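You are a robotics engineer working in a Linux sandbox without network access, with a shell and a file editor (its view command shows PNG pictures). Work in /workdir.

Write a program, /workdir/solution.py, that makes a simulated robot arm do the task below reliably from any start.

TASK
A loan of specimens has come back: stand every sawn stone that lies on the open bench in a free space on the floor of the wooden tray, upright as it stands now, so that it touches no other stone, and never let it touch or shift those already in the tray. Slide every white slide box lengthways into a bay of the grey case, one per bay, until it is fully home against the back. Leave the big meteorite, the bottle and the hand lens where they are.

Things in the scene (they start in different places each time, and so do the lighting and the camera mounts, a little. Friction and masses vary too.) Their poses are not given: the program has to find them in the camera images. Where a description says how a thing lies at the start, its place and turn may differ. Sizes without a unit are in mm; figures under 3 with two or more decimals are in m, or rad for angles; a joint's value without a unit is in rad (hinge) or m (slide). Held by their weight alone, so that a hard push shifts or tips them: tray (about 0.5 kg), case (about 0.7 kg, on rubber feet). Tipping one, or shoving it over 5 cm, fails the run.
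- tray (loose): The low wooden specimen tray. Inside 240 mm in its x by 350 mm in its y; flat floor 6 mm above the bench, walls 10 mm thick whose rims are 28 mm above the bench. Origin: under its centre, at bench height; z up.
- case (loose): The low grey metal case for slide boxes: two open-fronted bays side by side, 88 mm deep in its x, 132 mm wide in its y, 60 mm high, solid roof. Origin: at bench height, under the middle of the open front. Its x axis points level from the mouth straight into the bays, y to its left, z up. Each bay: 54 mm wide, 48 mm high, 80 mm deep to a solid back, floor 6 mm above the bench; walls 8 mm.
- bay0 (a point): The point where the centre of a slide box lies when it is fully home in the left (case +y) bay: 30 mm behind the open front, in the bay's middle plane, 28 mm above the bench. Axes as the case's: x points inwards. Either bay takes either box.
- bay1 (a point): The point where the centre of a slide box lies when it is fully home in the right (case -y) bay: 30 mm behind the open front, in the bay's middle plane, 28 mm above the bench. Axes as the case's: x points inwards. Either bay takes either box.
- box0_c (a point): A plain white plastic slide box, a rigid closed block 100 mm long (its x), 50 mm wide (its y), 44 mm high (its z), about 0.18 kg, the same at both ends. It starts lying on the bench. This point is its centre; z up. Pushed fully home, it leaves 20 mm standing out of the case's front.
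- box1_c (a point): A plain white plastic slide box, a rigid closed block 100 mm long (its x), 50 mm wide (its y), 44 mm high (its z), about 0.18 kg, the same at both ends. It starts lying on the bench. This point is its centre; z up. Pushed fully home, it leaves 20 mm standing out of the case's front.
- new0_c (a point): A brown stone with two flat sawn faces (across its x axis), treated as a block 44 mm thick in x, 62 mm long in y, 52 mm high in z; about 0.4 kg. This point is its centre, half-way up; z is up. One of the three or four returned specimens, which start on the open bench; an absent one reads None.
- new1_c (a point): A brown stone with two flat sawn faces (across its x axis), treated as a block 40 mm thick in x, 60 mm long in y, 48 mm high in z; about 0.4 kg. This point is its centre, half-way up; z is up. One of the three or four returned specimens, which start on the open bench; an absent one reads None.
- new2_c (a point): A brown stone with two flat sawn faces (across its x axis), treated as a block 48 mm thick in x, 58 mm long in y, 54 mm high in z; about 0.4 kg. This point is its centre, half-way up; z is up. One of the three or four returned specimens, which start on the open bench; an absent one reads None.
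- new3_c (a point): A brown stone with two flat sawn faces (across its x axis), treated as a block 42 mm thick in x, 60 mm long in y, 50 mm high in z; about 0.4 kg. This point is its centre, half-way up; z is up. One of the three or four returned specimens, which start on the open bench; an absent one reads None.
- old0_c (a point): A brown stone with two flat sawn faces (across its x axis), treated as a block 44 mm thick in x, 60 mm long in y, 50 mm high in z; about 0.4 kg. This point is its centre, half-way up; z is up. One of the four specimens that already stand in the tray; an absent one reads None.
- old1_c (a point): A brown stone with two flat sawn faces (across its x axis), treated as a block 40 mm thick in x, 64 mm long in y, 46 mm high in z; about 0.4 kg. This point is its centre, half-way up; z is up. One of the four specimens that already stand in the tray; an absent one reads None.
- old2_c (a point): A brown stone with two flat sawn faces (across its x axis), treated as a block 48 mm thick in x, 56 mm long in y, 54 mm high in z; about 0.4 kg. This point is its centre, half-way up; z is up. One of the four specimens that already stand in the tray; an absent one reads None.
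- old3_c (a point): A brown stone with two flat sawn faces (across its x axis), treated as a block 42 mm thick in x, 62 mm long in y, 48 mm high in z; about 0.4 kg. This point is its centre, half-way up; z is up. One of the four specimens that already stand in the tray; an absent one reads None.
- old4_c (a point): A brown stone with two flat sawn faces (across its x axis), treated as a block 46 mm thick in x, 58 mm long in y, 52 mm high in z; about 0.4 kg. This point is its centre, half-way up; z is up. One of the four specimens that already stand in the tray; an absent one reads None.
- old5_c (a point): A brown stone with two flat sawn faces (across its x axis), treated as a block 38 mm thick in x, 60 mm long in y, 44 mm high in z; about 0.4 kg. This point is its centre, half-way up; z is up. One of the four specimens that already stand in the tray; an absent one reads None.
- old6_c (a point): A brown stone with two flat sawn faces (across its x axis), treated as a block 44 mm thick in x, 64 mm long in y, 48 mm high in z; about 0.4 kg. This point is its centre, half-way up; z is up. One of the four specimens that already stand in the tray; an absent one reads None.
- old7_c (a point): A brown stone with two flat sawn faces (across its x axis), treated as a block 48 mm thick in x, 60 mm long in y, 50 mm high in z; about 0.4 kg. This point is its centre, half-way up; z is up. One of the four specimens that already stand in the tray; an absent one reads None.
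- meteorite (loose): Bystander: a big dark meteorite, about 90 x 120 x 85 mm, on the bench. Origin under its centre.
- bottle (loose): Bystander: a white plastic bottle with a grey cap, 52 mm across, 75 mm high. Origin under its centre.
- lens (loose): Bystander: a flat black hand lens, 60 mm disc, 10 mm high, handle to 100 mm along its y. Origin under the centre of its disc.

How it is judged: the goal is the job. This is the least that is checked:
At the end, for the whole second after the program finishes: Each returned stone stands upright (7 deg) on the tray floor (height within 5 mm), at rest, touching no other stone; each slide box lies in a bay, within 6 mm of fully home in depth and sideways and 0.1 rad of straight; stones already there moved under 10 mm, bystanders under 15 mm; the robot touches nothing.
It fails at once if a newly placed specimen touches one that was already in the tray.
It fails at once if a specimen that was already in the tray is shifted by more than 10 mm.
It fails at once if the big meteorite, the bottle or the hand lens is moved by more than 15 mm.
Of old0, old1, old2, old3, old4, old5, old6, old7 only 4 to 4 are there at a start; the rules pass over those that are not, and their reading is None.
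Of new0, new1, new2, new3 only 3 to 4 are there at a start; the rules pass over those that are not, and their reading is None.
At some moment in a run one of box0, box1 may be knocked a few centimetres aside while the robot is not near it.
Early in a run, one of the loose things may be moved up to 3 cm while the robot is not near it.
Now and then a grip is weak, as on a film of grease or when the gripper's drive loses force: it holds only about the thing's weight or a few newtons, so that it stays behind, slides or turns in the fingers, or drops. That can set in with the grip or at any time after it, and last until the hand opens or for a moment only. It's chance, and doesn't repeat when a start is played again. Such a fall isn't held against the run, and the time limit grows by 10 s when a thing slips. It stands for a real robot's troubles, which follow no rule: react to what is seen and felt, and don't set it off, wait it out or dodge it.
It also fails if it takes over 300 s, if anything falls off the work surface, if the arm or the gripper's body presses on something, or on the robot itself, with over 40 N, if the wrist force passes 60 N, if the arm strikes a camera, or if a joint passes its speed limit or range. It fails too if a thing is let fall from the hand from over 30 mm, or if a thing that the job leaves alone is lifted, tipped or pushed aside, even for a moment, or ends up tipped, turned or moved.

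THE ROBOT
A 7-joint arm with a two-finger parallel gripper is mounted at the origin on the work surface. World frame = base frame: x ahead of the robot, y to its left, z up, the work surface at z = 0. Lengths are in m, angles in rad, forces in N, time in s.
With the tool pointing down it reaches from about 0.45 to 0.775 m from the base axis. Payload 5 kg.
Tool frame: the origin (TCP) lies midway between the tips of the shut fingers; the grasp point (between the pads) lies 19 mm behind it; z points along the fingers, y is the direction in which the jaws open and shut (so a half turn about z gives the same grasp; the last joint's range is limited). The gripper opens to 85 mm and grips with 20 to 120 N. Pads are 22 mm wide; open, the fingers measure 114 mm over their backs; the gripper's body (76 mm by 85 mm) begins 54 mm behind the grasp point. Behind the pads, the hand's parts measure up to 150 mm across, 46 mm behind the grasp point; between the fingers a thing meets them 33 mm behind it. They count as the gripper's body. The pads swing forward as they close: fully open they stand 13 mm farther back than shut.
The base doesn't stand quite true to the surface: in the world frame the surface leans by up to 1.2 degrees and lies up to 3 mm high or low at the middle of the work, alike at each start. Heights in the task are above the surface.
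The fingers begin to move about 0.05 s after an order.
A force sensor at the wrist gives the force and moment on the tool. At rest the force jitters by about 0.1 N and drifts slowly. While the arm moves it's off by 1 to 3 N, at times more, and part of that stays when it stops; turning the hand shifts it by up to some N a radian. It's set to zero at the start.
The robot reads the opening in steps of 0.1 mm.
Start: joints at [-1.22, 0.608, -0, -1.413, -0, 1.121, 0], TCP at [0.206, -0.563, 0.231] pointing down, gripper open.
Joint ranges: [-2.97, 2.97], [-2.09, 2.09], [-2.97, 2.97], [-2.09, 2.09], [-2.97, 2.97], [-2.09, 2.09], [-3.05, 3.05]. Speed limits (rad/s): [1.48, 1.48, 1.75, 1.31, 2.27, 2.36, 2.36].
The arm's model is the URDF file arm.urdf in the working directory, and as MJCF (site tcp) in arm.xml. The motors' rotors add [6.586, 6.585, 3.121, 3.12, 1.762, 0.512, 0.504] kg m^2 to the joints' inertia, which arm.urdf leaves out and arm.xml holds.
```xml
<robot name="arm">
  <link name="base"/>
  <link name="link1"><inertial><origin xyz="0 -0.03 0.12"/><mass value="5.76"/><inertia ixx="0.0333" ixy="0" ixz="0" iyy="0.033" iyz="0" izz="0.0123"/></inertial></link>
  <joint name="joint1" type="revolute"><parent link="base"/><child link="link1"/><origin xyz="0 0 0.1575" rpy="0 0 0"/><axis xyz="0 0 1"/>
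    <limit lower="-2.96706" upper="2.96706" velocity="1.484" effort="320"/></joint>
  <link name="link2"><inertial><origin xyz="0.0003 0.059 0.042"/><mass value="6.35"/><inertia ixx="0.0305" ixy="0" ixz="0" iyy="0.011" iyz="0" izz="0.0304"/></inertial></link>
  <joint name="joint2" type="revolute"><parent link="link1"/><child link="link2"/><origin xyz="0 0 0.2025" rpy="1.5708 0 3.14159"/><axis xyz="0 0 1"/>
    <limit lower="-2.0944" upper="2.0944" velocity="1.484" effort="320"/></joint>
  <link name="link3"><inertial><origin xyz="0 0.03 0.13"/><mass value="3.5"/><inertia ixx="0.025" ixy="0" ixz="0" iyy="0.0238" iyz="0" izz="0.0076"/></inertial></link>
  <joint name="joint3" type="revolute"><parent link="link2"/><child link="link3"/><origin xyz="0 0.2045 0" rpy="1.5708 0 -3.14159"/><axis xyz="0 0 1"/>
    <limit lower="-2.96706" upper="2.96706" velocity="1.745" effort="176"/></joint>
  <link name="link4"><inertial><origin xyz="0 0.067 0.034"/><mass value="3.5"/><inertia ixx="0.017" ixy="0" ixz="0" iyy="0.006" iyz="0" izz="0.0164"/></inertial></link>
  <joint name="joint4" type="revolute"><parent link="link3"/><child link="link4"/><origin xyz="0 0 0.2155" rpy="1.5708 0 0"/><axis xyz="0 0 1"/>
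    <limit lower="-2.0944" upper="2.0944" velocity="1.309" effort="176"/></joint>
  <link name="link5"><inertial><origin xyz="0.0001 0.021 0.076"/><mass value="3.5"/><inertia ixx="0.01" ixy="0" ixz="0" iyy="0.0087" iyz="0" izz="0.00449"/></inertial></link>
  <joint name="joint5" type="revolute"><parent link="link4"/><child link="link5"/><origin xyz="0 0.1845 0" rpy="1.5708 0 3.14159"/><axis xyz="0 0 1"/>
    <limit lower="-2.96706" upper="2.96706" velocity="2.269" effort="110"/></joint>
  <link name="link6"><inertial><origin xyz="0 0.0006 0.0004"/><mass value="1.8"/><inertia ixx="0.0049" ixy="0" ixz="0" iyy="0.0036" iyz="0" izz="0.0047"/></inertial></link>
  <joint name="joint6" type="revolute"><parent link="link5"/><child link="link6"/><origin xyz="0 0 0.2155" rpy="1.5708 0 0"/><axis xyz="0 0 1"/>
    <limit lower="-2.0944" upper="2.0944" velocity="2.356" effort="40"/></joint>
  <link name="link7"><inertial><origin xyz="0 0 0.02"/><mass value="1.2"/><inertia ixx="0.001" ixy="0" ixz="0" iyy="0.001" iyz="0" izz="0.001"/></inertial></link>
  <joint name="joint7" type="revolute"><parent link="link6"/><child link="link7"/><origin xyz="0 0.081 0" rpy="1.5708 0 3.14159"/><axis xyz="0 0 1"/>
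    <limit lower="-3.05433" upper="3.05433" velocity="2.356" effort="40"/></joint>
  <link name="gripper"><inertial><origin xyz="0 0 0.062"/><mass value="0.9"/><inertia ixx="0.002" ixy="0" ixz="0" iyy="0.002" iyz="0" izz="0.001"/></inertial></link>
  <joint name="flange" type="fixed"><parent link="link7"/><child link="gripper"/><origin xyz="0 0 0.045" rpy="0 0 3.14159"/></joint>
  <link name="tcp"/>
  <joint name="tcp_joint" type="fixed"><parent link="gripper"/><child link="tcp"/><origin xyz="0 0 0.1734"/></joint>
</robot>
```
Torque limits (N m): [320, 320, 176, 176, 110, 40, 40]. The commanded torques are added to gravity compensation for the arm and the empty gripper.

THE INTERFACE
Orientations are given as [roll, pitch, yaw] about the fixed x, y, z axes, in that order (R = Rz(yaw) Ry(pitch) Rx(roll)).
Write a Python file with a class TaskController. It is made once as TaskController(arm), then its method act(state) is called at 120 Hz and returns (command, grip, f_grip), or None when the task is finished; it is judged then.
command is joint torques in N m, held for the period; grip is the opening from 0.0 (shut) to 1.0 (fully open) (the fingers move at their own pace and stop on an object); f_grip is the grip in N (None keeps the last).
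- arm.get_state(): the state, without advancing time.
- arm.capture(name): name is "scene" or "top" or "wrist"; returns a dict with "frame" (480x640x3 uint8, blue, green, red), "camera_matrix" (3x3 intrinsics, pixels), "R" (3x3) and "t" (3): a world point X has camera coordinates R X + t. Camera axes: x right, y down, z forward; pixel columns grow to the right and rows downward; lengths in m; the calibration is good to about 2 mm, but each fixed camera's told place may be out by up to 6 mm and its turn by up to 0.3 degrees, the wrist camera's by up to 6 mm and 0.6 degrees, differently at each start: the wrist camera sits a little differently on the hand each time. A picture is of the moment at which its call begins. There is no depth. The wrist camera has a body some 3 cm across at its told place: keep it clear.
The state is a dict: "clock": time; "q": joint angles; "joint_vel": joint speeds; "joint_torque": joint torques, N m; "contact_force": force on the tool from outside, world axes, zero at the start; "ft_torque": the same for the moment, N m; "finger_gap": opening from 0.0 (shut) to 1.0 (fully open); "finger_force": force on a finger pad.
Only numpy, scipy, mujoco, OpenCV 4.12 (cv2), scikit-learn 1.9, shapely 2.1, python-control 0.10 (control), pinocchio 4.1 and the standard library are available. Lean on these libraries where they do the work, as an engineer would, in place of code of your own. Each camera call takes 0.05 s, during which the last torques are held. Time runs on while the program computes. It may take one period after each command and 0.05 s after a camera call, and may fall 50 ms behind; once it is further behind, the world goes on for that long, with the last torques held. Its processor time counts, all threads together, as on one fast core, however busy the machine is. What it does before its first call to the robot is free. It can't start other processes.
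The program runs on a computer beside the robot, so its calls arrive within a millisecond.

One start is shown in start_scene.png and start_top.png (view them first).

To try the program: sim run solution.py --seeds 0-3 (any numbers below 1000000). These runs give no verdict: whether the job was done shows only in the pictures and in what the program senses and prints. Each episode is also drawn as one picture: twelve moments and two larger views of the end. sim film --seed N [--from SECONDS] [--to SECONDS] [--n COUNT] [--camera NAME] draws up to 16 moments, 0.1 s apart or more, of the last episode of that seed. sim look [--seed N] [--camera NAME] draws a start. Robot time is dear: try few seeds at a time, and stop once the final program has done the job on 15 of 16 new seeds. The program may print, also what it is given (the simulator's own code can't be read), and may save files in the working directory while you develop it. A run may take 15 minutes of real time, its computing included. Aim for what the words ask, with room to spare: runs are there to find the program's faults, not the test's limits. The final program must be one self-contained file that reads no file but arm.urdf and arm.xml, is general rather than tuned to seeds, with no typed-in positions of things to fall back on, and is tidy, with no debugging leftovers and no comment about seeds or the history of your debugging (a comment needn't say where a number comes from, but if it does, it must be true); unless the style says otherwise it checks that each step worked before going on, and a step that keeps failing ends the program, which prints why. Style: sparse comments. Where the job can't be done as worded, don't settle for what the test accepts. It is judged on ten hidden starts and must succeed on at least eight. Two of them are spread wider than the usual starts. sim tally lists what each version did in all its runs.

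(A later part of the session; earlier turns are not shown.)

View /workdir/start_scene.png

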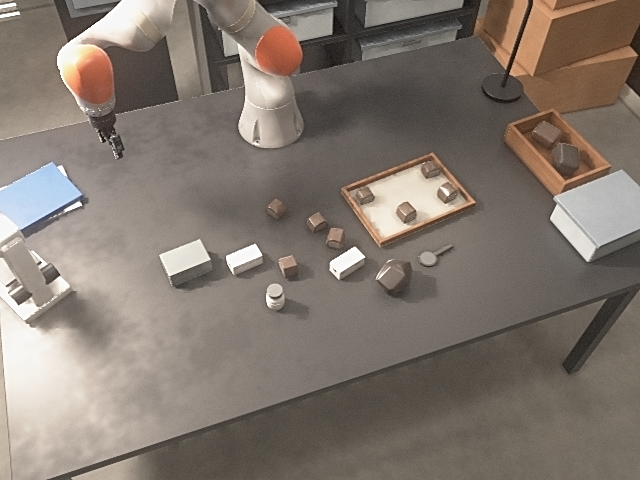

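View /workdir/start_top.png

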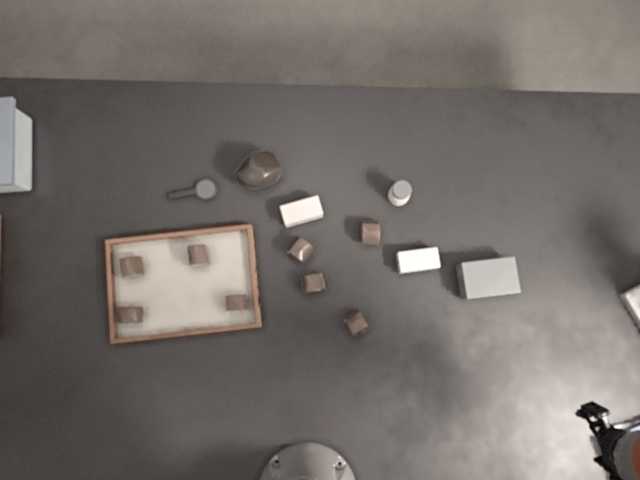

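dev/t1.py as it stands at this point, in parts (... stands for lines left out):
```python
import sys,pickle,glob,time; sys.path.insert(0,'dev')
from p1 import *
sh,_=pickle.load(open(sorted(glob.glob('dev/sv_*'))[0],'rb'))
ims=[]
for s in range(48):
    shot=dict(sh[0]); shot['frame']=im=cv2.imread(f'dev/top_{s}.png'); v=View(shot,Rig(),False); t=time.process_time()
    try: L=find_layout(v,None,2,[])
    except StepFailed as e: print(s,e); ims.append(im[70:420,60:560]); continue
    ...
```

```bash
cd /workdir; python - <<'E'
s=open('dev/t4.py').read()
s=s.replace("RR[0]['shots'][0]","RR[0]['shots'][1]")
a=s.index("print('tray fit"); b=s.index("def edges"); s=s[:a]+s[b:]
s=s.replace("g=sum(np.hypot(*np.gradient(i)) for i in (v.log_grey,2*v.redness)); return g/(g+.03)","g=sum(np.abs(np.gradient(cv2.blur(i,(7,1)),axis=0)) for i in (v.log_grey,3*v.redness)); return g/(g+.03)")
s=s.replace("np.arange(-.042,.036,.0007)","np.arange(-.022,.04,.0005)").replace("0*x-.03]","0*x-.028]")
s=s.replace("            for w in H[1:]: print","            print(v.project(P[0,[0,-1]]).round(),end=' ') if 0 else 0\n            for w in H[1:]: print")
open('dev/t4.py','w').write(s)
E
OMP_NUM_THREADS=1 python dev/t4.py
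```

```text
[0.93, 0.6, 0.32, 0.14, -0.02, -0.19, -0.26, -0.22, -0.21, -0.23, -0.25]
[0.69, 0.42, 0.08, 0.01, -0.1, -0.24, -0.36, -0.41, -0.35, -0.31, -0.28]
[0.96, 0.41, 0.1, -0.05, -0.13, -0.12, -0.04, 0.01, 0.08, 0.13, 0.15]
[0.52, 0.28, 0.06, -0.12, -0.27, -0.29, -0.17, -0.07, 0.04, 0.13, 0.2]
[0.85, 0.52, 0.18, -0.05, -0.13, -0.11, -0.12, -0.14, -0.19, -0.21, -0.17]
[0.52, 0.32, 0.14, -0.01, -0.06, -0.08, -0.17, -0.2, -0.15, -0.08, -0.08]
[-0.09, -0.04, 0.07, 0.16, 0.3, 0.56, 0.61, 0.7, 0.64, 0.5, 0.44]
[0.93, 0.69, 0.39, 0.18, 0.04, -0.06, -0.05, -0.01, -0.01, 0.01, -0.05]
[0.04, -0.19, -0.34, -0.41, -0.45, -0.45, -0.33, -0.19, -0.13, -0.08, -0.03]
[0.96, 0.73, 0.48, 0.19, -0.15, -0.29, -0.33, -0.34, -0.34, -0.35, -0.35]
[0.86, 0.67, 0.42, 0.16, -0.17, -0.28, -0.27, -0.27, -0.3, -0.34, -0.37]
[0.8, 0.39, 0.08, -0.03, 0.01, 0.05, 0.09, 0.04, -0.07, -0.09, -0.04]
[0.39, 0.16, 0.12, 0.11, 0.09, 0.14, 0.07, -0.02, -0.07, 0.01, 0.05]
0 4 6 place 8 boxroom [11, 11] rear r 0.524 r [0.49 0.8 ] tray r 0.59
1 4 3 place 19 boxroom [11, 11] rear r 0.531 r [0.42 0.62] tray r 0.46
2 4 4 place 22 boxroom [11, 11] rear r 0.506 r [0.41 0.69] tray r 0.55
3 4 3 place 28 boxroom [6, 11] rear r 0.564 r [0.5  0.71] tray r 0.61
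4 4 3 place 27 boxroom [11, 11] rear r 0.496 r [0.44 0.7 ] tray r 0.57
5 4 4 place 22 boxroom [11, 11] rear r 0.539 r [0.44 0.72] tray r 0.60
6 4 3 place 23 boxroom [11, 11] rear r 0.541 r [0.47 0.65] tray r 0.58
7 4 3 place 30 boxroom [11, -5] rear r 0.571 r [0.47 0.7 ] tray r 0.61
8 4 3 place 30 boxroom [11, 11] rear r 0.523 r [0.45 0.67] tray r 0.67
9 4 3 place 28 boxroom [11, 11] rear r 0.573 r [0.46 0.64] tray r 0.64
10 4 3 place 23 boxroom [11, 11] rear r 0.568 r [0.47 0.7 ] tray r 0.60
11 4 3 place 20 boxroom [11, 11] rear r 0.485 r [0.43 0.69] tray r 0.56
12 4 3 place 25 boxroom [11, 11] rear r 0.529 r [0.43 0.69] tray r 0.61
13 4 4 place 23 boxroom [11, 11] rear r 0.513 r [0.47 0.72] tray r 0.58
14 4 3 place 24 boxroom [11, 8] rear r 0.577 r [0.48 0.71] tray r 0.59
15 4 3 place 23 boxroom [11, 11] rear r 0.571 r [0.44 0.7 ] tray r 0.58
16 4 3 place 28 boxroom [11, 11] rear r 0.512 r [0.49 0.67] tray r 0.52
17 4 3 place 28 boxroom [11, 11] rear r 0.583 r [0.51 0.7 ] tray r 0.57
18 4 4 place 26 boxroom [11, 11] rear r 0.597 r [0.44 0.68] tray r 0.64
19 4 4 place 27 boxroom [11, 11] rear r 0.455 r [0.52 0.69] tray r 0.59
20 4 4 place 22 boxroom [11, 11] rear r 0.553 r [0.44 0.71] tray r 0.62
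21 4 3 place 27 boxroom [11, 11] rear r 0.507 r [0.41 0.68] tray r 0.61
22 4 3 place 22 boxroom [11, 11] rear r 0.561 r [0.49 0.7 ] tray r 0.52
23 4 4 place 26 boxroom [11, 11] rear r 0.468 r [0.43 0.73] tray r 0.62
24 4 3 place 27 boxroom [11, 11] rear r 0.570 r [0.47 0.67] tray r 0.62
25 4 4 place 23 boxroom [11, 5] rear r 0.513 r [0.47 0.71] tray r 0.60
26 4 4 place 22 boxroom [11, 11] rear r 0.570 r [0.44 0.66] tray r 0.57
27 4 4 place 26 boxroom [11, 10] rear r 0.486 r [0.46 0.73] tray r 0.63
28 4 3 place 27 boxroom [11, 11] rear r 0.548 r [0.42 0.61] tray r 0.57
29 4 3 place 28 boxroom [11, 11] rear r 0.582 r [0.5  0.66] tray r 0.59
30 4 4 place 26 boxroom [11, 11] rear r 0.526 r [0.46 0.67] tray r 0.60
31 4 3 place 20 boxroom [11, 11] rear r 0.495 r [0.47 0.68] tray r 0.56
32 4 3 place 26 boxroom [11, 11] rear r 0.588 r [0.47 0.67] tray r 0.63
33 4 4 place 20 boxroom [11, 11] rear r 0.505 r [0.45 0.7 ] tray r 0.58
34 4 4 place 20 boxroom [11, 11] rear r 0.564 r [0.44 0.7 ] tray r 0.63
35 4 3 place 24 boxroom [11, 11] rear r 0.576 r [0.45 0.69] tray r 0.53
36 4 4 place 26 boxroom [11, 11] rear r 0.567 r [0.42 0.69] tray r 0.56
37 4 4 place 20 boxroom [11, 8] rear r 0.543 r [0.44 0.68] tray r 0.67
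38 4 3 place 26 boxroom [11, 11] rear r 0.587 r [0.48 0.66] tray r 0.61
39 4 3 place 27 boxroom [11, 11] rear r 0.509 r [0.48 0.7 ] tray r 0.60
40 4 3 place 25 boxroom [11, 11] rear r 0.533 r [0.47 0.7 ] tray r 0.61
41 4 3 place 26 boxroom [11, 11] rear r 0.488 r [0.46 0.71] tray r 0.60
42 4 4 place 26 boxroom [11, 11] rear r 0.430 r [0.43 0.72] tray r 0.64
43 4 4 place 25 boxroom [11, 11] rear r 0.590 r [0.44 0.72] tray r 0.57
44 4 4 place 20 boxroom [11, 11] rear r 0.472 r [0.42 0.68] tray r 0.67
45 4 3 place 27 boxroom [11, 11] rear r 0.535 r [0.44 0.72] tray r 0.59
46 4 4 place 22 boxroom [11, 11] rear r 0.624 r [0.47 0.73] tray r 0.58
47 4 3 place 27 boxroom [11, 11] rear r 0.623 r [0.57 0.7 ] tray r 0.63
```

```bash
cd /workdir; python - <<'E'
s=open('dev/p1.py').read()
a=s.index("def find_large"); b=s.index("def find_boxes")
s=s[:a]+'''def find_large(view, size, last, avoid):
    coarse, fine = (view.brown, view.red) if size == TRAY else (view.log_grey, view.log_grey)
    searches = [(WORK_CENTRE, WORK_HALF - 0.08, np.arange(-np.pi / 2, np.pi / 2, 0.05), 0.005)]
    if last is not None:
        searches.insert(0, (last, 0.05, last[2] + 0.03 * np.arange(-7, 8), 0.0025))
    for search in searches:
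        for score, pose in search_rectangles(view, cv2.blur(coarse, (3, 3)), size, *search, signed=size == TRAY):
            core = rectangle(pose, size).buffer(-0.01)
            if in_work_area(pose) and not any(core.intersects(shape) for shape in avoid):
                if fit := fit_rectangle(view, fine, pose, size, signed=False):
                    return fit[0]
    raise StepFailed(f"the top camera does not see the {'tray' if size == TRAY else 'case'}")


'''+s[b:]
s=s.replace("""    coarse, fine = (view.redness, view.red) if size == TRAY else (view.log_grey, view.grey)""","""    coarse, fine = (view.brown, view.red) if size == TRAY else (view.log_grey, view.grey)""")
s=s.replace("""    lens = view.on_plane(view.project(at_height(plan.bench(lens), 0.06)), 0.01)
    return shapely.Point(plan.bench(bottle)).buffer(0.031, 4), shapely.Point(lens).buffer(0.033, 4)
""","""    lens = view.on_plane(view.project(at_height(plan.bench(lens), 0.06)), 0.01)
    handles = np.array([to_bench(np.r_[lens, yaw], [(x, 0) for x in np.linspace(0.04, 0.1, 20)])
                        for yaw in np.arange(48) * np.pi / 24])
    edges = cv2.dilate(np.hypot(*np.gradient(view.log_grey)), disc(3))
    strength = cv2.remap(edges, view.project(at_height(handles, 0.005)).astype(np.float32), None, cv2.INTER_LINEAR)
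    strength[shapely.contains_xy(shapely.union_all(avoid), handles[..., 0], handles[..., 1])] = 0.02
    handle = shapely.LineString([lens, handles[np.minimum(strength, 0.05).sum(axis=1).argmax(), -1]])
    return (shapely.Point(plan.bench(bottle)).buffer(0.031, 4),
            shapely.Point(lens).buffer(0.032, 4).union(handle.buffer(0.014, 2)))
""")
s=s.replace("    return shapely.Polygon(to_bench(pose, corners(size)))","    return shapely.polygons(to_bench(pose, corners(size)))")
open('dev/p1.py','w').write(s)

s=open('dev/p2.py').read()
tail=s[s.index("def box_at_bay"):]
open('dev/p2.py','w').write('''

# ---------------------------------------------------------------- close views from the wrist camera

@dataclass(eq=False)
class Stone:
    pose: np.ndarray
    size: np.ndarray
    floor: float
    spot: np.ndarray = None  # where the top camera sees it

    @property
    def shape(self):
        return rectangle(self.pose, self.size)


def stone_outline(view, centre, floor, obstacles):
    """Hulls of a stone seen from above: of its coloured part, and with its edge-on facets added."""
    z = floor + 0.035
    plan = Plan(view, (*centre[:2], 0), 0.07, z, 0.001)
    near = np.hypot(*(np.indices(2 * plan.middle + 1) - plan.middle[0])) * plan.step
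    core = near < 0.024
    usable = core | (near < 0.06) & ~plan.mask([shadow(view, o.shape, o.height, z).buffer(0.002) for o in obstacles])
    brown, redness, grey = (plan.sample(image) for image in (view.brown, view.redness, view.grey))
    if np.percentile(redness[core], 85) < 0.05:
        raise StepFailed("the wrist camera sees no stone where one was expected")
    coloured = (brown > max(0.035, 0.45 * np.percentile(brown[core], 75))) | (redness > 0.11)
    glare = (grey > max(0.85, 1.2 * np.median(grey[usable & (near > 0.045)]))) & (near < 0.035)
    body = cv2.morphologyEx(((coloured | glare) & usable).astype(np.uint8), cv2.MORPH_OPEN, disc(2))
    labels = cv2.connectedComponents(body)[1]
    body = np.isin(labels, labels[core & (body > 0)])
    edges = cv2.Canny((255 * np.sqrt(grey)).astype(np.uint8), 14, 26, L2gradient=True) > 0
    fringe = edges & usable & (cv2.dilate(body.astype(np.uint8), disc(5)) > 0)
    hulls = [shapely.MultiPoint(plan.bench(np.argwhere(mask)[:, ::-1])).convex_hull for mask in (body, body | fringe)]
    if not 0.0013 < hulls[0].area < 0.0046:
        raise StepFailed("what the wrist camera sees is not the size of a stone")
    return hulls


def enclose(hull, yaw):
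    local = np.array(hull.exterior.coords) @ turn(yaw)
    middle = (local.max(axis=0) + local.min(axis=0)) / 2
    return np.r_[turn(yaw) @ middle, yaw], np.ptp(local, axis=0)


def patch_contrast(view, face, floor):
    """How clearly the upright face at this pose shows the grey patch that sawn faces have in a brown frame."""
    y, z = np.meshgrid(0.001 * np.arange(-40, 41), 0.001 * np.arange(-15, 66))
    pixels = view.project(at_height(to_bench(face, np.stack([0 * y, y], axis=-1)), z + floor))
    redness = cv2.remap(view.redness, pixels.astype(np.float32), None, cv2.INTER_LINEAR)
    posts = cv2.dilate(cv2.blur(redness, (3, 13)), np.ones((1, 7)))
    lintel = cv2.dilate(cv2.blur(redness, (21, 3)), np.ones((7, 1)))
    frame = np.min([np.roll(posts, 21, 1), np.roll(posts, -21, 1), np.roll(lintel, -15, 0)], axis=0)
    return float((frame - cv2.blur(redness, (25, 15)))[29:48, 32:49].max())


def grip_edges(view, tcp, tool, width):
    """Edge strength across a held stone's top, sampled as if it had sunk by 0, 3 ... 30 mm."""
    x, y = np.meshgrid(np.arange(-0.022, 0.04, 0.0005), np.arange(0.009 - width / 2, width / 2 - 0.009, 0.002))
    top = tcp + at_height(np.c_[x.ravel(), y.ravel()], -0.028) @ tool.T
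    pixels = view.project(top + 0.003 * np.arange(11)[:, None, None] * tool[:, 2]).astype(np.float32)
    edges = sum(np.abs(np.gradient(cv2.blur(image, (7, 1)), axis=0)) for image in (view.log_grey, 3 * view.redness))
    return cv2.remap(edges / (edges + 0.03), pixels, None, cv2.INTER_LINEAR)


def has_sunk(first, now):
    match = np.corrcoef(first[0], now)[0, 1:]
    return match[3:].max() > max(0.4, match[:2].max() + 0.2)


'''+tail)

s=open('dev/p3.py').read()
a=s.index("REACH = "); b=s.index("def box_distance")
s=s[:a]+'''REACH = (0.425, 0.795)  # with the tool pointing straight down
LEANING_REACH = 0.37
GRASP_HEIGHTS = (0.012, 0.028)  # of the TCP above the thing's foot: usual, and clear of the tray's rim
MAX_GAP = 0.085
FINGER = 0.0145
PAD = 0.022


@dataclass
class Obstacle:
    name: str
    shape: shapely.Polygon
    height: float
    penalty: float  # how much worse than open bench it is to carry something over it


@dataclass
class Grasp:
    pose: np.ndarray  # of the thing, turned so that the jaws close along its y
    size: tuple
    floor: float
    shift: float  # of the tool along the thing's x
    z: float
    gap: float
    room: float

    def parts(self):
        """(shift, size, height above the thing's foot) of the thing and of the hand as it lets go."""
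        hand = hand_parts(self.size[1] + 0.008)
        return [(0.0, self.size, 0.0)] + [(self.shift, size, self.z + above) for size, above in hand]


def within_reach(xy, nearest=REACH[0]):
    radius = np.linalg.norm(np.asarray(xy)[..., :2], axis=-1)
    return (radius > nearest) & (radius < REACH[1])


def hand_parts(gap):
    """(size in tool x and y, height of the underside above the TCP) of fingers, linkage and body."""
    return [((PAD + 0.003, gap + 2 * FINGER), 0.002), ((0.030, gap + 0.044), 0.038),
            ((0.040, gap + 0.066), 0.046), ((0.080, max(0.130, gap + 0.066)), 0.070)]


def hand_clearance(pose, z, gap, obstacles):
    room = 0.05
    for size, above in hand_parts(gap):
        part = rectangle(pose, size)
        for o in obstacles:
            if o.height > z + above:
                room = min(room, part.distance(o.shape) or -np.sqrt(part.intersection(o.shape).area))
    return room


def choose_grasp(pose, size, floor, shifts, obstacles):
    """The grasp with the most room for the fingers, near the thing's middle if that will do."""
    near = [o for o in obstacles if o.shape.distance(shapely.Point(pose[:2])) < 0.12]
    options = []
    for shift, z, play in product(shifts, GRASP_HEIGHTS, (0.011, 0.008, 0.005, 0.003)):
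        tool, gap = offset(pose, shift), min(size[1] + 2 * play, MAX_GAP)
        room = min(play, hand_clearance(tool, floor + z, gap, near)) if within_reach(tool, LEANING_REACH) else -1.0
        options.append(Grasp(pose, size, floor, shift, z, gap, room))
    return max(options, key=lambda g: g.room + 2 * min(g.room, 0.004) - 0.25 * abs(g.shift) - 0.45 * g.z)


'''+s[b:]
a=s.index("def plan_carry"); b=s.index("def free_bench_spot")
s=s[:a]+'''def find_route(start, goal, size, obstacles):
    """Points 5 mm apart from start to goal that lead round things rather than over them."""
    step, low = 0.008, np.array([0.05, -0.76])
    grid = low + step * np.indices((98, 191)).transpose(1, 2, 0)
    cost = np.where(within_reach(grid, LEANING_REACH + 0.01), 1.0, 1e4)
    cost += 200 * np.maximum(REACH[0] - np.linalg.norm(grid, axis=-1), 0)
    inner, outer = sum(size) / 4 + 0.008, np.hypot(*size) / 2 + 0.025
    for penalty in {o.penalty for o in obstacles}:
        shape = shapely.union_all([o.shape for o in obstacles if o.penalty == penalty]).buffer(step / 2, 2)
        apart = step * ndimage.distance_transform_edt(~shapely.contains_xy(shape, grid[..., 0], grid[..., 1])) + step / 2
        cost += penalty * np.clip((inner - apart) / 0.02, 0, 1) + np.clip((outer - apart) / 0.02, 0, 1.5)
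    index = np.arange(cost.size).reshape(cost.shape)
    moves = [(1, 0), (0, 1), (1, 1), (1, -1), (2, 1), (2, -1), (1, 2), (1, -2)]
    a = np.concatenate([index[:-2, 2:-2].ravel()] * len(moves))
    b = np.concatenate([index[:-2, 2:-2].ravel() + i * cost.shape[1] + j for i, j in moves])
    lengths = np.repeat(np.hypot(*np.transpose(moves)), len(a) // len(moves))
    graph = sparse.csr_matrix((lengths * (cost.flat[a] + cost.flat[b]), (a, b)), shape=(cost.size,) * 2)
    first, node = (index[tuple(np.round((p[:2] - low) / step).astype(int))] for p in (start, goal))
    before = dijkstra(graph, directed=False, indices=first, return_predecessors=True)[1]
    route = [goal[:2]]
    while before[node] >= 0 and before[node] != first:
        node = before[node]
        route.append(grid.reshape(-1, 2)[node])
    line = shapely.LineString([start[:2]] + route[::-1])
    count = max(14, int(line.length / 0.005))
    xy = shapely.get_coordinates(shapely.line_interpolate_point(line, np.linspace(0, 1, count), normalized=True))
    padded = np.pad(xy, ((12, 12), (0, 0)), mode="reflect", reflect_type="odd")
    return ndimage.gaussian_filter1d(padded, 3, axis=0)[12:-12]


def plan_carry(grasp, goal, goal_floor, tray, obstacles):
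    """Along a low carry: the thing's poses, the heights of its foot, and the floor where it could be set down (else nan)."""
    xy = find_route(grasp.pose, goal, grasp.size, obstacles)
    apart = shapely.distance(shapely.points(xy), shapely.union_all([o.shape for o in obstacles]))
    freedom = ndimage.gaussian_filter1d(np.clip(apart - np.hypot(*grasp.size) / 2, 0.001, 0.03), 3)
    turned = np.r_[0, np.cumsum(freedom[1:])] / freedom[1:].sum()
    poses = np.c_[xy, grasp.pose[2] + (goal[2] - grasp.pose[2]) * turned]

    floors = np.where(shapely.contains_xy(rectangle(tray, TRAY), *xy.T), FLOOR, 0.0)
    heights, rests = floors + 0.016, floors.copy()
    for shift, size, above in grasp.parts():
        swept = np.array([rectangle(offset(pose, shift), size) for pose in poses])
        for o in obstacles:
            close = shapely.distance(swept, o.shape) < (0.008 if above == 0 else 0.004)
            heights[close] = np.maximum(heights[close], o.height + 0.015 - above)
            rests[close & (o.height > floors + above)] = np.nan
    rests[0], rests[-1] = grasp.floor, goal_floor
    run = 0.005 * np.abs(np.subtract.outer(*[np.arange(len(xy))] * 2))
    return poses, (ndimage.maximum_filter1d(heights, 5) - 0.9 * run).max(axis=1), rests


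'''+s[b:]
s=s.replace('''def tool_down(yaw):
    return Rotation.from_euler("xyz", np.stack(np.broadcast_arrays(np.pi, 0, yaw), axis=-1))
''','''def tool_down(yaws):
    return Rotation.from_euler("xyz", np.stack(np.broadcast_arrays(np.pi, 0, yaws), axis=-1))


def lean_needed(xy):
    """Rotation vectors that keep the wrist in reach when the TCP is close to the base."""
    radius = np.linalg.norm(xy, axis=-1, keepdims=True)
    return np.maximum(REACH[0] - radius, 0) / HAND * np.cross(UP, at_height(xy / radius, 0))
''')
s=s.replace("DT = 1 / 120\n","DT = 1 / 120\nUP = np.array([0.0, 0.0, 1.0])\n")
s=s.replace("SAFE_Z = 0.115","SENSED_MASS = 2.15  # what the force sensor feels when the empty hand accelerates\nSAFE_Z = 0.115")
s=s.replace("""        self.coasting = False
        self.forces = deque(maxlen=16)""","""        self.coasting = False
        self.fixed_lean = None
        self.forces = deque(maxlen=24)""")
s=s.replace("""        self.forces.append(np.asarray(state["contact_force"]) @ self.rig.bench_turn)
""","""        self.pad_force = state["finger_force"]
        jacobian = np.zeros((3, 7))
        mujoco.mj_jacSite(self.model, self.data, jacobian, None, self.model.site("tcp").id)
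        self.forces.append((state["contact_force"] + SENSED_MASS * jacobian @ self.acceleration) @ self.rig.bench_turn)
""")
s=s.replace("np.arctan2(R[1, 0], R[0, 0])","np.arctan2(R[1, 0] + R[0, 1], R[0, 0] - R[1, 1])")
a=s.index("    def play("); b=s.index("    def rise(")
s=s[:a]+'''    def play(self, joints, seconds, ramp, until=None, ease=None):
        """Follow joint waypoints, at least `seconds` a leg. `until` stops it dead, `ease` smoothly; True if one did."""
        yield from self.wait(0.03)
        legs = np.maximum(seconds, (np.abs(np.diff(joints, axis=0)) / JOINT_SPEED).max(axis=1))
        knots = np.r_[0, np.cumsum(legs + 1e-6)]
        window = np.hanning(int(ramp / DT) + 2)
        times = np.arange(-len(window) * DT, knots[-1] + (len(window) + 1) * DT, DT)
        q = np.transpose([np.convolve(np.interp(times, knots, j), window / window.sum(), "valid") for j in joints.T])
        speed = np.gradient(q, DT, axis=0)
        acceleration = np.gradient(speed, DT, axis=0)
        place, rate, braking, halted = 0.0, 1.0, 0.0, False
        while place < len(q) - 1 and rate > 0 and not halted:
            i, last = int(place), self.clock
            self.target = q[i] + (place - i) * (q[i + 1] - q[i])
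            self.speed, self.acceleration = rate * speed[i], rate ** 2 * acceleration[i] - braking * speed[i]
            if ease and not braking and ease():
                braking = 1 / 0.15
            yield
            place += rate * (self.clock - last) / DT
            rate -= braking * (self.clock - last)
            halted = bool(until and until())
        if halted:
            self.target = self.q.copy()
        elif rate > 0:
            self.target = joints[-1]
        self.speed, self.acceleration = np.zeros((2, 7))
        return halted or rate <= 0

    def swing(self, goal):
        travel = np.abs(goal - self.target).max()
        yield from self.play(np.array([self.target, goal]), 0.15, np.clip(0.25 + travel, 0.3, 0.55))

    def joints_for(self, poses, heights):
        lean = lean_needed(poses[:, :2]) if self.fixed_lean is None else self.fixed_lean
        joints, valid = self.inverse(at_height(poses[:, :2], heights), Rotation.from_rotvec(lean) * tool_down(poses[:, 2]))
        if not valid.all() or np.abs(np.diff(joints, axis=0)).max(initial=0) > 3:
            raise StepFailed("a move would leave the arm's reach")
        return joints

    def trace(self, poses, heights, speed, until=None, ease=None):
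        joints = self.joints_for(poses, heights)
        joints[0] = self.target
        lengths = np.linalg.norm(np.diff(np.c_[poses[:, :2], heights], axis=0), axis=1)
        seconds = np.maximum(lengths / speed, np.abs(np.diff(poses[:, 2])) / 1.3)
        return (yield from self.play(joints, seconds, 0.3 if speed > 0.1 else 0.2, until, ease))

    def line(self, pose=None, z=None, speed=0.2, until=None, ease=None):
        here, height = self.where()
        pose = here if pose is None else np.r_[pose[:2], here[2] + wrap(pose[2] - here[2])]
        heights = np.linspace(height, height if z is None else z, 12)
        return (yield from self.trace(np.linspace(here, pose, 12), heights, speed, until, ease))

'''+s[b:]
a=s.index("    def hover("); b=s.index("    def set_jaws(")
s=s[:a]+'''    def hover(self, pose):
        yield from self.swing(self.joints_for(pose[None], SAFE_Z)[0])

    def feel(self, direction, limit, samples=4):
        """A test that the force along `direction` has grown by `limit` from its present value."""
        rest = self.force(8)
        return lambda: (self.force(samples) - rest) @ direction > limit

    def bumped(self):
        forces = np.array(self.forces)[:, :2]
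        return np.linalg.norm(forces[-4:].mean(axis=0) - forces[:10].mean(axis=0)) > 5.0

'''+s[b:]
s=s.replace("def set_jaws(self, gap, squeeze=40.0)","def set_jaws(self, gap, squeeze=25.0)").replace("= 1.0, 40.0","= 1.0, 25.0")
s=s.replace("        self.target = None\n","        self.target = self.clock = self.q = self.qd = self.gap = self.pad_force = None\n")
s=s.replace("""        mujoco.mj_kinematics(self.model, self.data)
""","""        mujoco.mj_kinematics(self.model, self.data)
        mujoco.mj_comPos(self.model, self.data)
""")
open('dev/p3.py','w').write(s)
s=open('dev/p1.py').read().replace("from dataclasses import dataclass\n","from dataclasses import dataclass, replace\nfrom itertools import product\n"); open('dev/p1.py','w').write(s)
E
cat > dev/p4.py <<'E'


# ---------------------------------------------------------------- the job

TIME_LIMIT = 290.0
MAX_FAILURES = 5
GRIP = 70.0
STONE_WIDTHS = (0.036, 0.0505)
BOX_WIDTHS = (0.046, 0.053)
HOME_TOLERANCE = 0.002
LAUNCH_GAP = 0.011  # between a lined-up box and the case
REAR_GRIP = 0.036  # behind a box's centre; lets it go half-way in beside a box that is home
FEED_DEPTH = 0.051


class TaskController:
    def __init__(self, arm):
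        self.robot, self.arm = arm, Arm()
        self.job = self.run()
        self.parked = self.camera_place = self.camera_projection = None
        self.layout = self.tray = self.case = self.tray_spot = None
        self.top_shift = np.zeros(2)
        self.stones, self.old_places, self.ghosts = [], [], []
        self.in_bay, self.bays_fresh = [None, None], False
        self.load = None

    def act(self, state):
        self.arm.sense(state)
        try:
            next(self.job)
        except StopIteration:
            return None
        return self.arm.command()

    def run(self):
        """Repeat each step, looking afresh every time, until it finds nothing left to do."""
        arm = self.arm
        self.parked = arm.q.copy()
        view = View(self.robot.capture("wrist"), arm.rig, True)
        tcp, tool = arm.forward(arm.q)
        self.camera_place, self.camera_projection = (view.centre - tcp) @ tool, view.K @ view.R @ tool
        for step in (self.calibrate, self.next_stone, self.next_box, self.next_stone):
            failures, finished = 0, False
            while not finished:
                if failures == MAX_FAILURES or arm.clock > TIME_LIMIT:
                    print(f"Giving up in {step.__name__}:", "out of time." if arm.clock > TIME_LIMIT else "it keeps failing.")
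                    return
                try:
                    if failures:
                        yield from self.let_go()
                    finished, failures = (yield from step()), 0
                except StepFailed as reason:
                    failures += 1
                    print(f"{arm.clock:.0f} s: {reason}")
        print(f"Done after {arm.clock:.0f} s.")

    # ---- looking

    def think(self):
        yield from self.arm.wait(0.12)
        yield from self.arm.coast()

    def picture(self, name):
        yield from self.think()
        return View(self.robot.capture(name), self.arm.rig, name == "wrist")

    def look_at(self, target, radius, height, leans=((0, 0),), yaws=None, tilt=0.5):
        """Take a wrist picture from target + height * (lean, 1), by the shortest move that frames `radius`."""
        arm = self.arm
        yield from arm.rise()
        if yaws is None:
            yaws = arm.where()[0][2] + np.arange(16) * np.pi / 8
        lean = np.repeat(np.array(leans, float), len(yaws), axis=0)
        turns = Rotation.from_rotvec(tilt * np.cross(UP, at_height(lean, 0))) * tool_down(np.tile(yaws, len(leans)))
        ray = at_height(lean, 1.0)
        tcp = target + height * ray - turns.apply(self.camera_place)
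        lowest = tcp[:, 2] - 0.06 * np.abs(turns.apply((0, 1, 0))[:, 2])
        extra = np.maximum(SAFE_Z - lowest, 0)[:, None]
        joints, valid = arm.inverse(tcp + extra * ray, turns)
        for edge in ((radius, 0, 0), (-radius, 0, 0), (0, radius, 0), (0, -radius, 0)):
            pixel = turns.inv().apply(edge - (height + extra) * ray) @ self.camera_projection.T
            pixel = pixel[:, :2] / pixel[:, 2:]
            valid &= np.all((pixel > 0) & (pixel < (IMAGE_WIDTH, FINGER_ROW)), axis=1)
        if not valid.any():
            raise StepFailed("the wrist camera cannot get a view that is needed")
        arm.set_jaws(MAX_GAP)
        yield from arm.swing(min(joints[valid], key=lambda q: np.linalg.norm((q - arm.target) / JOINT_SPEED)))
        return (yield from self.picture("wrist"))

    def survey(self):
        yield from self.arm.rise()
        yield from self.arm.swing(np.r_[self.parked[:6], np.clip(self.arm.target[6], -1.5, 1.5)])
        view = yield from self.picture("top")
        stowed = [rectangle(box - np.r_[self.top_shift, 0], BOX) for box in self.in_bay if box is not None]
        self.layout = find_layout(view, self.layout, 2 - len(stowed), stowed)
        self.layout.stones = [s for s in self.layout.stones if sum(distance(s, g) < 0.01 for g in self.ghosts) < 2]

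    def corrected(self, spot):
        return np.r_[spot[:2] + self.top_shift, spot[2:]]

    def calibrate(self):
        yield from self.survey()
        case, tray = self.layout.case, self.layout.tray
        facing = np.arctan2(case[1], case[0])
        case_views = [(facing + yaw, turn(facing) @ lean) for yaw, lean in
                      ((-1.5, (-0.1, 0)), (-0.9, (-0.3, 0)), (0, (-0.05, -0.3)), (0.8, (-0.1, 0.3)), (1.5, (-0.1, 0)))]
        tray_views = [(tray[2], (0.1, 0)), (tray[2], (-0.15, 0.1)), (tray[2] + np.pi / 2, (0, 0))]
        sightings = []
        for pose, size, height, views in ((case, CASE, 0.28, case_views), (tray, TRAY, 0.42, tray_views)):
            outlines = []
            for yaw, lean in views:
                with suppress(StepFailed):
                    view = yield from self.look_at(np.r_[pose[:2], size[2]], 0.06, height, [lean], [yaw], tilt=1.0)
                    pose, outline = measure_rectangle(view, pose, size, 0.045)
                    outlines.append(outline)
            if len(outlines) < len(views) / 2:
                raise StepFailed("too few good views to calibrate the wrist camera")
            sightings.append((pose, outlines))
        yield from self.think()
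        rig, (self.case, self.tray), rms = fit_rig(sightings)
        if rms > 1.2:
            raise StepFailed(f"the wrist views disagree by {rms:.1f} pixels")
        self.arm.rig = rig
        yield from self.survey()
        pairs = ((self.case, self.layout.case, case), (self.tray, self.layout.tray, tray))
        shifts = [measured[:2] - now[:2] for measured, now, first in pairs if distance(now, first) < 0.004]
        if not shifts:
            raise StepFailed("the case and the tray both moved during calibration")
        self.top_shift = np.mean(shifts, axis=0)
        if distance(self.layout.tray, tray) < 0.004:
            self.tray_spot = self.layout.tray
        return True

    def obstacles(self, but=None):
        """Everything on the bench, except the stone or box at `but`."""
        layout = self.layout
        fixed = [Obstacle("tray", wall, TRAY[2], 6) for wall in tray_walls(self.tray)]
        fixed.append(Obstacle("case", rectangle(self.corrected(layout.case), CASE), CASE[2], 8))
        fixed += [Obstacle("case", rectangle(box, BOX), BOX[2] + FLOOR, 8) for box in self.in_bay if box is not None]
        for shape, height in ((layout.meteorite, 0.088), (layout.bottle, 0.075), (layout.lens, 0.011)):
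            fixed.append(Obstacle("bystander", shapely.transform(shape, lambda xy: xy + self.top_shift), height, 20))
        stones = [(stone.shape, stone.floor) for stone in self.stones]
        stones += [(shapely.Point(self.corrected(spot)).buffer(0.032, 4), self.floor_at(spot)) for spot in self.unmeasured()]
        loose = [Obstacle("stone", shape, floor + STONE[2], 20 if floor else 8) for shape, floor in stones]
        loose += [Obstacle("box", rectangle(self.corrected(box), BOX), BOX[2], 8) for box in layout.boxes]
        return fixed + [o for o in loose if but is None or distance(o.shape.centroid.coords[0], but) > 0.028]

    def floor_at(self, spot):
        inside = np.abs(to_local(self.layout.tray, spot[:2])) < np.array(TRAY[:2]) / 2 - TRAY_WALL
        return FLOOR if inside.all() else 0.0

    def unmeasured(self):
        return [spot for spot in self.layout.stones if not any(stone.spot is spot for stone in self.stones)]

    def outline_from_above(self, centre, floor):
        others = self.obstacles(but=centre)
        for lean in (0.0, -0.1, 0.1):
            view = yield from self.look_at(np.r_[centre[:2], floor + 0.03], 0.05, 0.23, [(lean, lean)])
            with suppress(StepFailed):
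                hulls = stone_outline(view, centre, floor, others)
                centre, last = np.array(hulls[1].centroid.coords[0]), centre
                if distance(centre, last) < 0.014:
                    yaws = np.arange(0, np.pi / 2, 0.02)
                    return hulls, min(yaws, key=lambda yaw: enclose(hulls[0], yaw)[1].prod())
        raise StepFailed("the wrist camera finds no stone where one was expected")

    def measure_footprint(self, centre, floor, spot=None):
        hulls, yaw = yield from self.outline_from_above(centre, floor)
        self.stones.append(Stone(*enclose(hulls[1], yaw), floor, spot))

    def measure_for_grasp(self, spot):
        """Measure a stone so that the x axis of its pose crosses the sawn faces."""
        floor = self.floor_at(spot)
        try:
            hulls, yaw = yield from self.outline_from_above(self.corrected(spot), floor)
        except StepFailed:
            self.ghosts.append(spot)
            raise
        pose, size = enclose(hulls[0], yaw)
        sides = list(yaw + np.pi / 2 * (np.arange(4) + size.argmin()))
        contrasts = {}
        while sides and max(contrasts.values(), default=0) < (0.06, 0.06, 0.025, 0.025)[4 - len(sides)]:
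            side = sides.pop(0)
            leans = [0.7 * turn(s)[:, 0] for s in [side] + sides[1:2]]
            with suppress(StepFailed):
                view = yield from self.look_at(np.r_[pose[:2], floor + 0.027], 0.05, 0.21, leans)
                if to_local(np.r_[pose[:2], side], view.centre[:2])[0] < 0:
                    side, sides[1] = sides[1], side
                contrasts[side] = patch_contrast(view, offset(np.r_[pose[:2], side], 0.022), floor)
        if max(contrasts.values(), default=0) < 0.015:
            raise StepFailed("a stone shows no upright sawn face; it may have fallen over")
        side = max(contrasts, key=contrasts.get)
        yaw = min(side + np.arange(-0.25, 0.25, 0.01), key=lambda yaw: enclose(hulls[0], yaw)[1][0])
        (pose, size), (whole, whole_size) = (enclose(hull, yaw) for hull in hulls)
        stone = Stone(offset(pose, 0, to_local(pose, whole[:2])[1]), np.array([size[0], whole_size[1]]), floor, spot)
        self.stones = [other for other in self.stones if other.spot is not spot] + [stone]
        return stone

    def update_stones(self):
        """Survey, keep what has not moved, and measure the tray and the stones in it afresh where needed."""
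        yield from self.survey()
        layout, kept = self.layout, []
        for spot, stone in product(layout.stones, self.stones):
            if distance(self.corrected(spot), stone.pose) < 0.014 and (stone.spot is None or distance(spot, stone.spot) < 0.0045):
                stone.spot = spot
                kept.append(stone)
        self.stones = kept
        if self.tray_spot is None or np.abs((layout.tray - self.tray_spot) * (1, 1, 0.2)).max() > 0.002:
            guess = self.corrected(layout.tray)
            view = yield from self.look_at(np.r_[guess[:2], TRAY[2]], 0.06, 0.42, yaws=guess[2] + np.array([0, np.pi]))
            self.tray, self.tray_spot = measure_rectangle(view, guess, TRAY, 0.03)[0], layout.tray
        while unknown := [spot for spot in self.unmeasured() if self.floor_at(spot)]:
            spot = min(unknown, key=lambda s: distance(s, self.arm.where()[0]))
            yield from self.measure_footprint(self.corrected(spot), FLOOR, spot)
        standing = [stone for stone in self.stones if stone.floor]
        if len(standing) < OLD_STONES:
            raise StepFailed("fewer stones are seen in the tray than stood there")
        self.old_places = self.old_places or [to_local(self.tray, stone.pose[:2]) for stone in standing]

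    def update_bays(self):
        guess = self.corrected(self.layout.case)
        view = yield from self.look_at(np.r_[offset(guess, -0.028)[:2], CASE[2]], 0.05, 0.30, yaws=guess[2] + np.array([0, np.pi]))
        self.case = measure_rectangle(view, guess, CASE, 0.035)[0]
        self.in_bay = [box_at_bay(view, self.mouth(bay)) for bay in (0, 1)]
        self.bays_fresh = True

    def mouth(self, bay):
        return offset(self.case, -CASE[0] / 2, BAY_Y[bay])

    def depth(self, bay):
        if self.in_bay[bay] is None:
            return -np.inf
        return to_local(self.mouth(bay), self.in_bay[bay][:2])[0] + BOX[0] / 2

    # ---- handling

    def descend(self, pose, z, gap):
        arm = self.arm
        yield from arm.rise()
        arm.set_jaws(gap)
        yield from arm.hover(pose)
        yield from arm.await_jaws()
        if (yield from arm.line(z=z + 0.06, speed=0.15, until=arm.feel(UP, 8))) or \
                (yield from arm.line(z=z, speed=0.06, until=arm.feel(UP, 6))):
            raise StepFailed("the fingers met something on the way down")

    def grip(self, grasp, widths):
        arm = self.arm
        yield from self.descend(offset(grasp.pose, grasp.shift), grasp.floor + grasp.z, grasp.gap)
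        self.load = replace(grasp)
        arm.set_jaws(0)
        yield from arm.await_jaws()
        arm.set_jaws(0, GRIP)
        yield from arm.wait(0.2)
        if not widths[0] < arm.gap < widths[1]:
            raise StepFailed(f"the jaws closed to {1000 * arm.gap:.0f} mm, which is not the expected width")
        self.load.gap = min(grasp.gap, arm.gap + 0.010)

    def load_lost(self):
        return self.arm.gap < 0.030

    def grip_weak(self):
        return self.arm.pad_force < 0.6 * GRIP

    def let_go(self):
        """Lower whatever is in the hand until it rests, open the jaws and rise."""
        arm = self.arm
        if self.load:
            rest = self.load.floor + self.load.z
            yield from arm.wait(0.1)
            for z, speed, limit in ((rest + 0.005, 0.045, 5.5), (rest - 0.003, 0.012, 4.0)):
                if self.load_lost() or arm.where()[1] < rest + 0.001:
                    break
                if arm.where()[1] > z and (yield from arm.line(z=z, speed=speed, until=arm.feel(UP, limit))):
                    break
            arm.set_jaws(self.load.gap)
            self.load = None
            yield from arm.await_jaws()
            yield from arm.line(z=arm.where()[1] + 0.045, speed=0.1)
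        yield from arm.rise()
        arm.fixed_lean = None

    def slip_watch(self, by_eye):
        """A test, true from then on, that the grip has weakened or the load is seen to have sunk in it."""
        arm = self.arm
        first, looked, slipped = None, -np.inf, False

        def test():
            nonlocal first, looked, slipped
            slipped = slipped or self.grip_weak()
            if by_eye and not slipped and arm.clock > looked + 0.35:
                view = View(self.robot.capture("wrist"), arm.rig, True)
                edges, looked = grip_edges(view, *arm.forward(arm.q), arm.gap), arm.clock
                first = edges if first is None else first
                slipped = has_sunk(first, edges)
            return slipped

        return test

    def transfer(self, grasp, goal, floor, widths, obstacles, by_eye=False):
        """Pick a thing up and set it down at the pose `goal`, either way round."""
        arm = self.arm
        facing = [np.arctan2(p[1], p[0]) for p in (grasp.pose, goal)]
        options = []
        for a, b in product((0, np.pi), repeat=2):
            twists = wrap(facing[0] - grasp.pose[2] + a), wrap(facing[1] - goal[2] + b)
            start, end = (np.r_[p[:2], f - t] for p, f, t in zip((grasp.pose, goal), facing, twists))
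            shift = grasp.shift * np.cos(a)
            cramped = hand_clearance(offset(end, shift), floor + grasp.z, grasp.size[1] + 0.01, obstacles) < 0.002
            effort = abs(end[2] - start[2]) + 0.3 * abs(twists[0] - arm.target[6]) + 4 * cramped
            options.append((effort + 10 * (max(np.abs(twists)) > 2.5), replace(grasp, pose=start, shift=shift), end))
        _, grasp, goal = min(options, key=lambda option: option[0])
        yield from self.think()
        poses, heights, rests = plan_carry(grasp, goal, floor, self.tray, obstacles)
        poses, heights = np.array([offset(pose, grasp.shift) for pose in poses]), heights + grasp.z
        arm.joints_for(poses, heights)

        yield from self.grip(grasp, widths)
        slipped = self.slip_watch(by_eye)
        yield from arm.coast()
        if not slipped():
            yield from arm.line(z=heights[0], speed=0.07, ease=self.grip_weak)
            yield from arm.wait(0.2)
        if slipped() or arm.where()[1] < heights[0] - 0.001:
            raise StepFailed("the grip is weak; setting the load down to grip it again")
        yield from self.carry(poses, heights, rests, slipped)
        yield from self.let_go()

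    def carry(self, poses, heights, rests, slipped):
        """Follow the path; after a slip or a bump, go to the nearest point of it where the load can stand."""
        arm = self.arm
        havens = np.flatnonzero(~np.isnan(rests))

        def progress():
            return np.linalg.norm((poses - arm.where()[0])[:, :2], axis=1).argmin()

        def haven(i):
            return havens[np.where(havens < i, i - havens + 8, havens - i).argmin()]

        def should_stop():
            return slipped() and haven(progress() + 3) <= progress() + 3

        stopped = yield from arm.trace(poses, heights, 0.17, lambda: self.load_lost() or arm.bumped(), should_stop)
        if not stopped:
            self.load.floor = rests[-1]
            return
        here, hit = progress(), not (slipped() or self.load_lost())
        end = havens[havens <= max(here - 3, 0)][-1] if hit else haven(here)
        self.load.floor = rests[end]
        if end != here and not self.load_lost():
            way = np.linspace(here, end, abs(end - here) + 1).astype(int)
            yield from arm.trace(poses[way], heights[way], 0.12, self.load_lost)
        raise StepFailed("the load met something" if hit else "the load slipped in the fingers")

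    # ---- stones

    def crowded(self):
        """Returned stones in the tray that stand too close to another stone."""
        standing = [stone for stone in self.stones if stone.floor]
        old = [min(standing, key=lambda s: distance(s.pose, to_bench(self.tray, place))) for place in self.old_places]
        return [stone for stone in standing if stone not in old
                and any(other is not stone and stone.shape.intersects(other.shape) for other in standing)]

    def next_stone(self):
        yield from self.update_stones()
        waiting = [spot for spot in self.layout.stones if not self.floor_at(spot)] + [s.spot for s in self.crowded()]
        if not waiting:
            return True
        blocked, reason = [], None
        for spot in sorted(waiting, key=lambda s: distance(s, self.tray)):
            try:
                stone = yield from self.measure_for_grasp(spot)
            except StepFailed as failure:
                reason = failure
                continue
            obstacles = self.obstacles(but=stone.pose)
            size = (max(stone.size[1], STONE[1]), np.clip(stone.size[0], 0.042, 0.050))
            grasp = choose_grasp(offset(stone.pose, yaw=np.pi / 2), size, stone.floor, (0, 0.007, -0.007), obstacles)
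            if grasp.room > 0.002:
                yield from self.shelve(stone, grasp, len(waiting), obstacles)
                return False
            blocked.append(stone)
        if not blocked:
            raise reason
        yield from self.make_room(blocked[0])
        return False

    def shelve(self, stone, grasp, count, obstacles):
        yield from self.think()
        places = free_places(self.tray, [s.shape for s in self.stones if s.floor and s is not stone],
                             [o.shape for o in obstacles if o.height > 0.07], count)
        room, place = max(places, key=lambda p: (p[0] > 0.006, distance(p[1], stone.pose)))
        if room < 0.004:
            raise StepFailed("there is no free space left in the tray")
        self.stones.remove(stone)
        yield from self.transfer(grasp, offset(place, yaw=np.pi / 2), FLOOR, STONE_WIDTHS, obstacles, by_eye=True)
        yield from self.measure_footprint(place, FLOOR)

    def make_room(self, stone):
        """Free a stone's sawn faces: move the box beside it, or else the stone itself, held by its ends."""
        for box in map(self.corrected, self.layout.boxes):
            if rectangle(box, BOX).distance(stone.shape) < 0.025:
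                with suppress(StepFailed):
                    return (yield from self.move_box(box, None))
                yield from self.let_go()
        obstacles = self.obstacles(but=stone.pose)
        grasp = choose_grasp(stone.pose, (STONE[0], stone.size[1]), stone.floor, (0, 0.007, -0.007), obstacles)
        if grasp.room < 0.001:
            raise StepFailed("there is no room for the fingers beside a stone")
        self.stones.remove(stone)
        yield from self.transfer(grasp, free_bench_spot(stone.pose, STONE, obstacles), 0.0, (0.04, 0.07), obstacles)

    # ---- boxes

    def next_box(self):
        if not self.bays_fresh:
            yield from self.update_bays()
        self.bays_fresh = False
        begun = [bay for bay in (0, 1) if -np.inf < self.depth(bay) < BAY_DEPTH - HOME_TOLERANCE]
        if begun:
            bay = max(begun, key=self.depth)
            before = self.depth(bay)
            yield from (self.push_home(bay) if before > 0.04 else self.feed(bay))
            yield from self.update_bays()
            if self.depth(bay) < min(before + 0.01, BAY_DEPTH - HOME_TOLERANCE):
                raise StepFailed("the box has gone no further into its bay")
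        elif any(box is None for box in self.in_bay):
            yield from self.line_up()
        else:
            return True
        return False

    def box_grasp(self, box):
        return choose_grasp(box, BOX[:2], 0.0, (0, 0.012, -0.012, 0.024, -0.024, 0.036, -0.036), self.obstacles(but=box))

    def move_box(self, box, goal):
        """Carry a box to `goal`, or to some free bench if that is None."""
        view = yield from self.look_at(np.r_[box[:2], BOX[2]], 0.06, 0.23)
        seen = measure_rectangle(view, box, BOX, 0.02)[0]
        yield from self.think()
        grasp, obstacles = self.box_grasp(seen), self.obstacles(but=seen)
        if grasp.room < 0.001:
            raise StepFailed("there is no room for the fingers beside a box")
        if goal is None:
            lanes = Obstacle("case", rectangle(offset(self.case, -0.11), (0.14, 0.17)), 0, 0)
            goal = free_bench_spot(seen, BOX, obstacles + [lanes])
        yield from self.transfer(grasp, goal, 0.0, BOX_WIDTHS, obstacles)

    def line_up(self):
        """Lay a loose box in front of an empty bay."""
        yield from self.survey()
        yield from self.think()
        options = []
        for box in map(self.corrected, self.layout.boxes):
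            others = shapely.union_all([o.shape for o in self.obstacles(but=box) if o.name != "case"])
            graspable = self.box_grasp(box).room > 0.002
            for bay in (bay for bay in (0, 1) if self.in_bay[bay] is None):
                goal = offset(self.mouth(bay), -LAUNCH_GAP - BOX[0] / 2)
                used = rectangle(goal, BOX).union(rectangle(offset(goal, -0.01), (0.08, BOX[1] + 2 * FINGER + 0.012)))
                options.append(((graspable, min(used.distance(others), 0.01), -distance(box, goal)), box, bay, goal))
        if not options:
            raise StepFailed("the top camera does not see a box that is missing from the case")
        (_, room, _), box, bay, goal = max(options, key=lambda option: option[0])
        if room < 0.003 and len(self.layout.boxes) > 1:
            return (yield from self.move_box(box, None))
        if room < 0.001:
            raise StepFailed("there is no room in front of the case")
        yield from self.move_box(box, goal)
        yield from self.update_bays()
        if self.in_bay[bay] is None:
            raise StepFailed("the box is not lined up with its bay")

    def feed(self, bay):
        """Grip the lined-up box near its rear end and feed it half-way into the bay."""
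        arm, mouth, box = self.arm, self.mouth(bay), self.in_bay[bay]
        forward, sideways = at_height(turn(mouth[2]).T, 0)
        yield from arm.rise()
        arm.fixed_lean = 1.8 * (lean_needed(offset(box, -REAR_GRIP - 0.01)[:2]) @ sideways) * sideways
        yield from self.grip(Grasp(box, BOX[:2], 0.0, -REAR_GRIP, GRASP_HEIGHTS[0], BOX[1] + 0.012, 0.006), BOX_WIDTHS)
        if self.depth(bay) < 0.003:
            lying = held_box((yield from self.picture("wrist")), box, 0.0)
            lift = FLOOR + 0.002
            yield from arm.line(z=self.load.z + lift, speed=0.04)
            lifted = held_box((yield from self.picture("wrist")), box, lift)
            if lying is None or lifted is None or abs((lifted - lying) @ (0, 0, 0, 1, -BOX[0] / 2) - lift) > 0.0015:
                raise StepFailed("the box sagged in the fingers")
            box = lifted[:3]
        tool = arm.where()[0]
        in_hand = np.r_[to_local(box, tool[:2]), tool[2] - box[2]] - (BOX[0] / 2, 0, 0)
        if self.depth(bay) < 0.003:
            yield from arm.line(offset(mouth, *in_hand + (min(self.depth(bay), -0.004), 0, 0)), speed=0.04)
        else:
            yield from arm.line(z=self.load.z + FLOOR - 0.001, speed=0.02, until=arm.feel(-UP, 4.0))
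        yield from arm.wait(0.12)
        if (yield from arm.line(offset(mouth, *in_hand + (FEED_DEPTH, 0, 0)), speed=0.03, until=arm.feel(-forward, 3.5, 6))):
            yield from arm.line(offset(arm.where()[0], -0.008), speed=0.03)
            raise StepFailed("the box caught on the case")
        self.load.floor = FLOOR
        yield from self.let_go()

    def push_home(self, bay):
        arm, mouth = self.arm, self.mouth(bay)
        behind = -BOX[0] - PAD / 2
        yield from self.descend(offset(mouth, self.depth(bay) + behind - 0.007), 0.016, 0.0)
        yield from arm.wait(0.15)
        firm = arm.feel(-at_height(turn(mouth[2])[:, 0], 0), 4.5, 8)
        if not (yield from arm.line(offset(mouth, BAY_DEPTH + behind - 0.003), speed=0.025, until=firm)):
            yield from arm.line(offset(mouth, BAY_DEPTH + behind + 0.0012), speed=0.006, until=firm)
        yield from arm.line(offset(arm.where()[0], -0.008), speed=0.05)
E
sed -i 's/^def calibrate(sightings)/def fit_rig(sightings)/; s/^from dataclasses/from contextlib import suppress\nfrom dataclasses/; s/^FINGER_ROW = /IMAGE_WIDTH = 640\nFINGER_ROW = /' dev/p1.py
cat dev/p[1-4].py > solution.py
python - <<'E'
s=open('/workdir/dev/wrap.py').read()
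s=s.replace("'calibrate'","'fit_rig'").replace("_spy('identify_stone',lambda r,*a:(r.pose,r.size,r.upright))","_spy('patch_contrast',lambda r,*a:round(r,3)); _spy('has_sunk'); _spy('stone_outline'); _spy('choose_grasp')")
s=s.replace(",Outline,Silhouette)",",Outline,Grasp)")
a=s.index("_si=Sil"); b=s.index("class _R"); s=s[:a]+s[b:]
s=s.replace("        r=f(*a,**k); _REC","""        try: r=f(*a,**k)
        except StepFailed as e:
            print(f'  {_C[0].arm.clock:.1f} {name} FAILED',e); _REC['calls'].append((name,_C[0].arm.clock,_slim(a),None,0)); raise
        _REC""")
s=s.replace("a.target-a.q])","a.target-a.q,a.forces[-1]])").replace("x.size<5000","x.size<40000")
open('/workdir/dev/wrap.py','w').write(s)
s=open('/workdir/dev/t1.py').read()
s=s.replace("from p1 import *","exec(open('solution.py').read())").replace("for s in range(48):","cams=[pickle.load(open(f,'rb'))[0][0] for f in sorted(glob.glob('dev/sv_*'))]\nfor s in range(48):").replace("dict(sh[0])","dict(cams[int(sys.argv[1])])")
open('/workdir/dev/t1.py','w').write(s)
E
for k in 0 1; do OMP_NUM_THREADS=1 python dev/t1.py $k| cut -d'[' -f1 | awk '{printf "%s:%s ",$1,$3}'; echo; done
```

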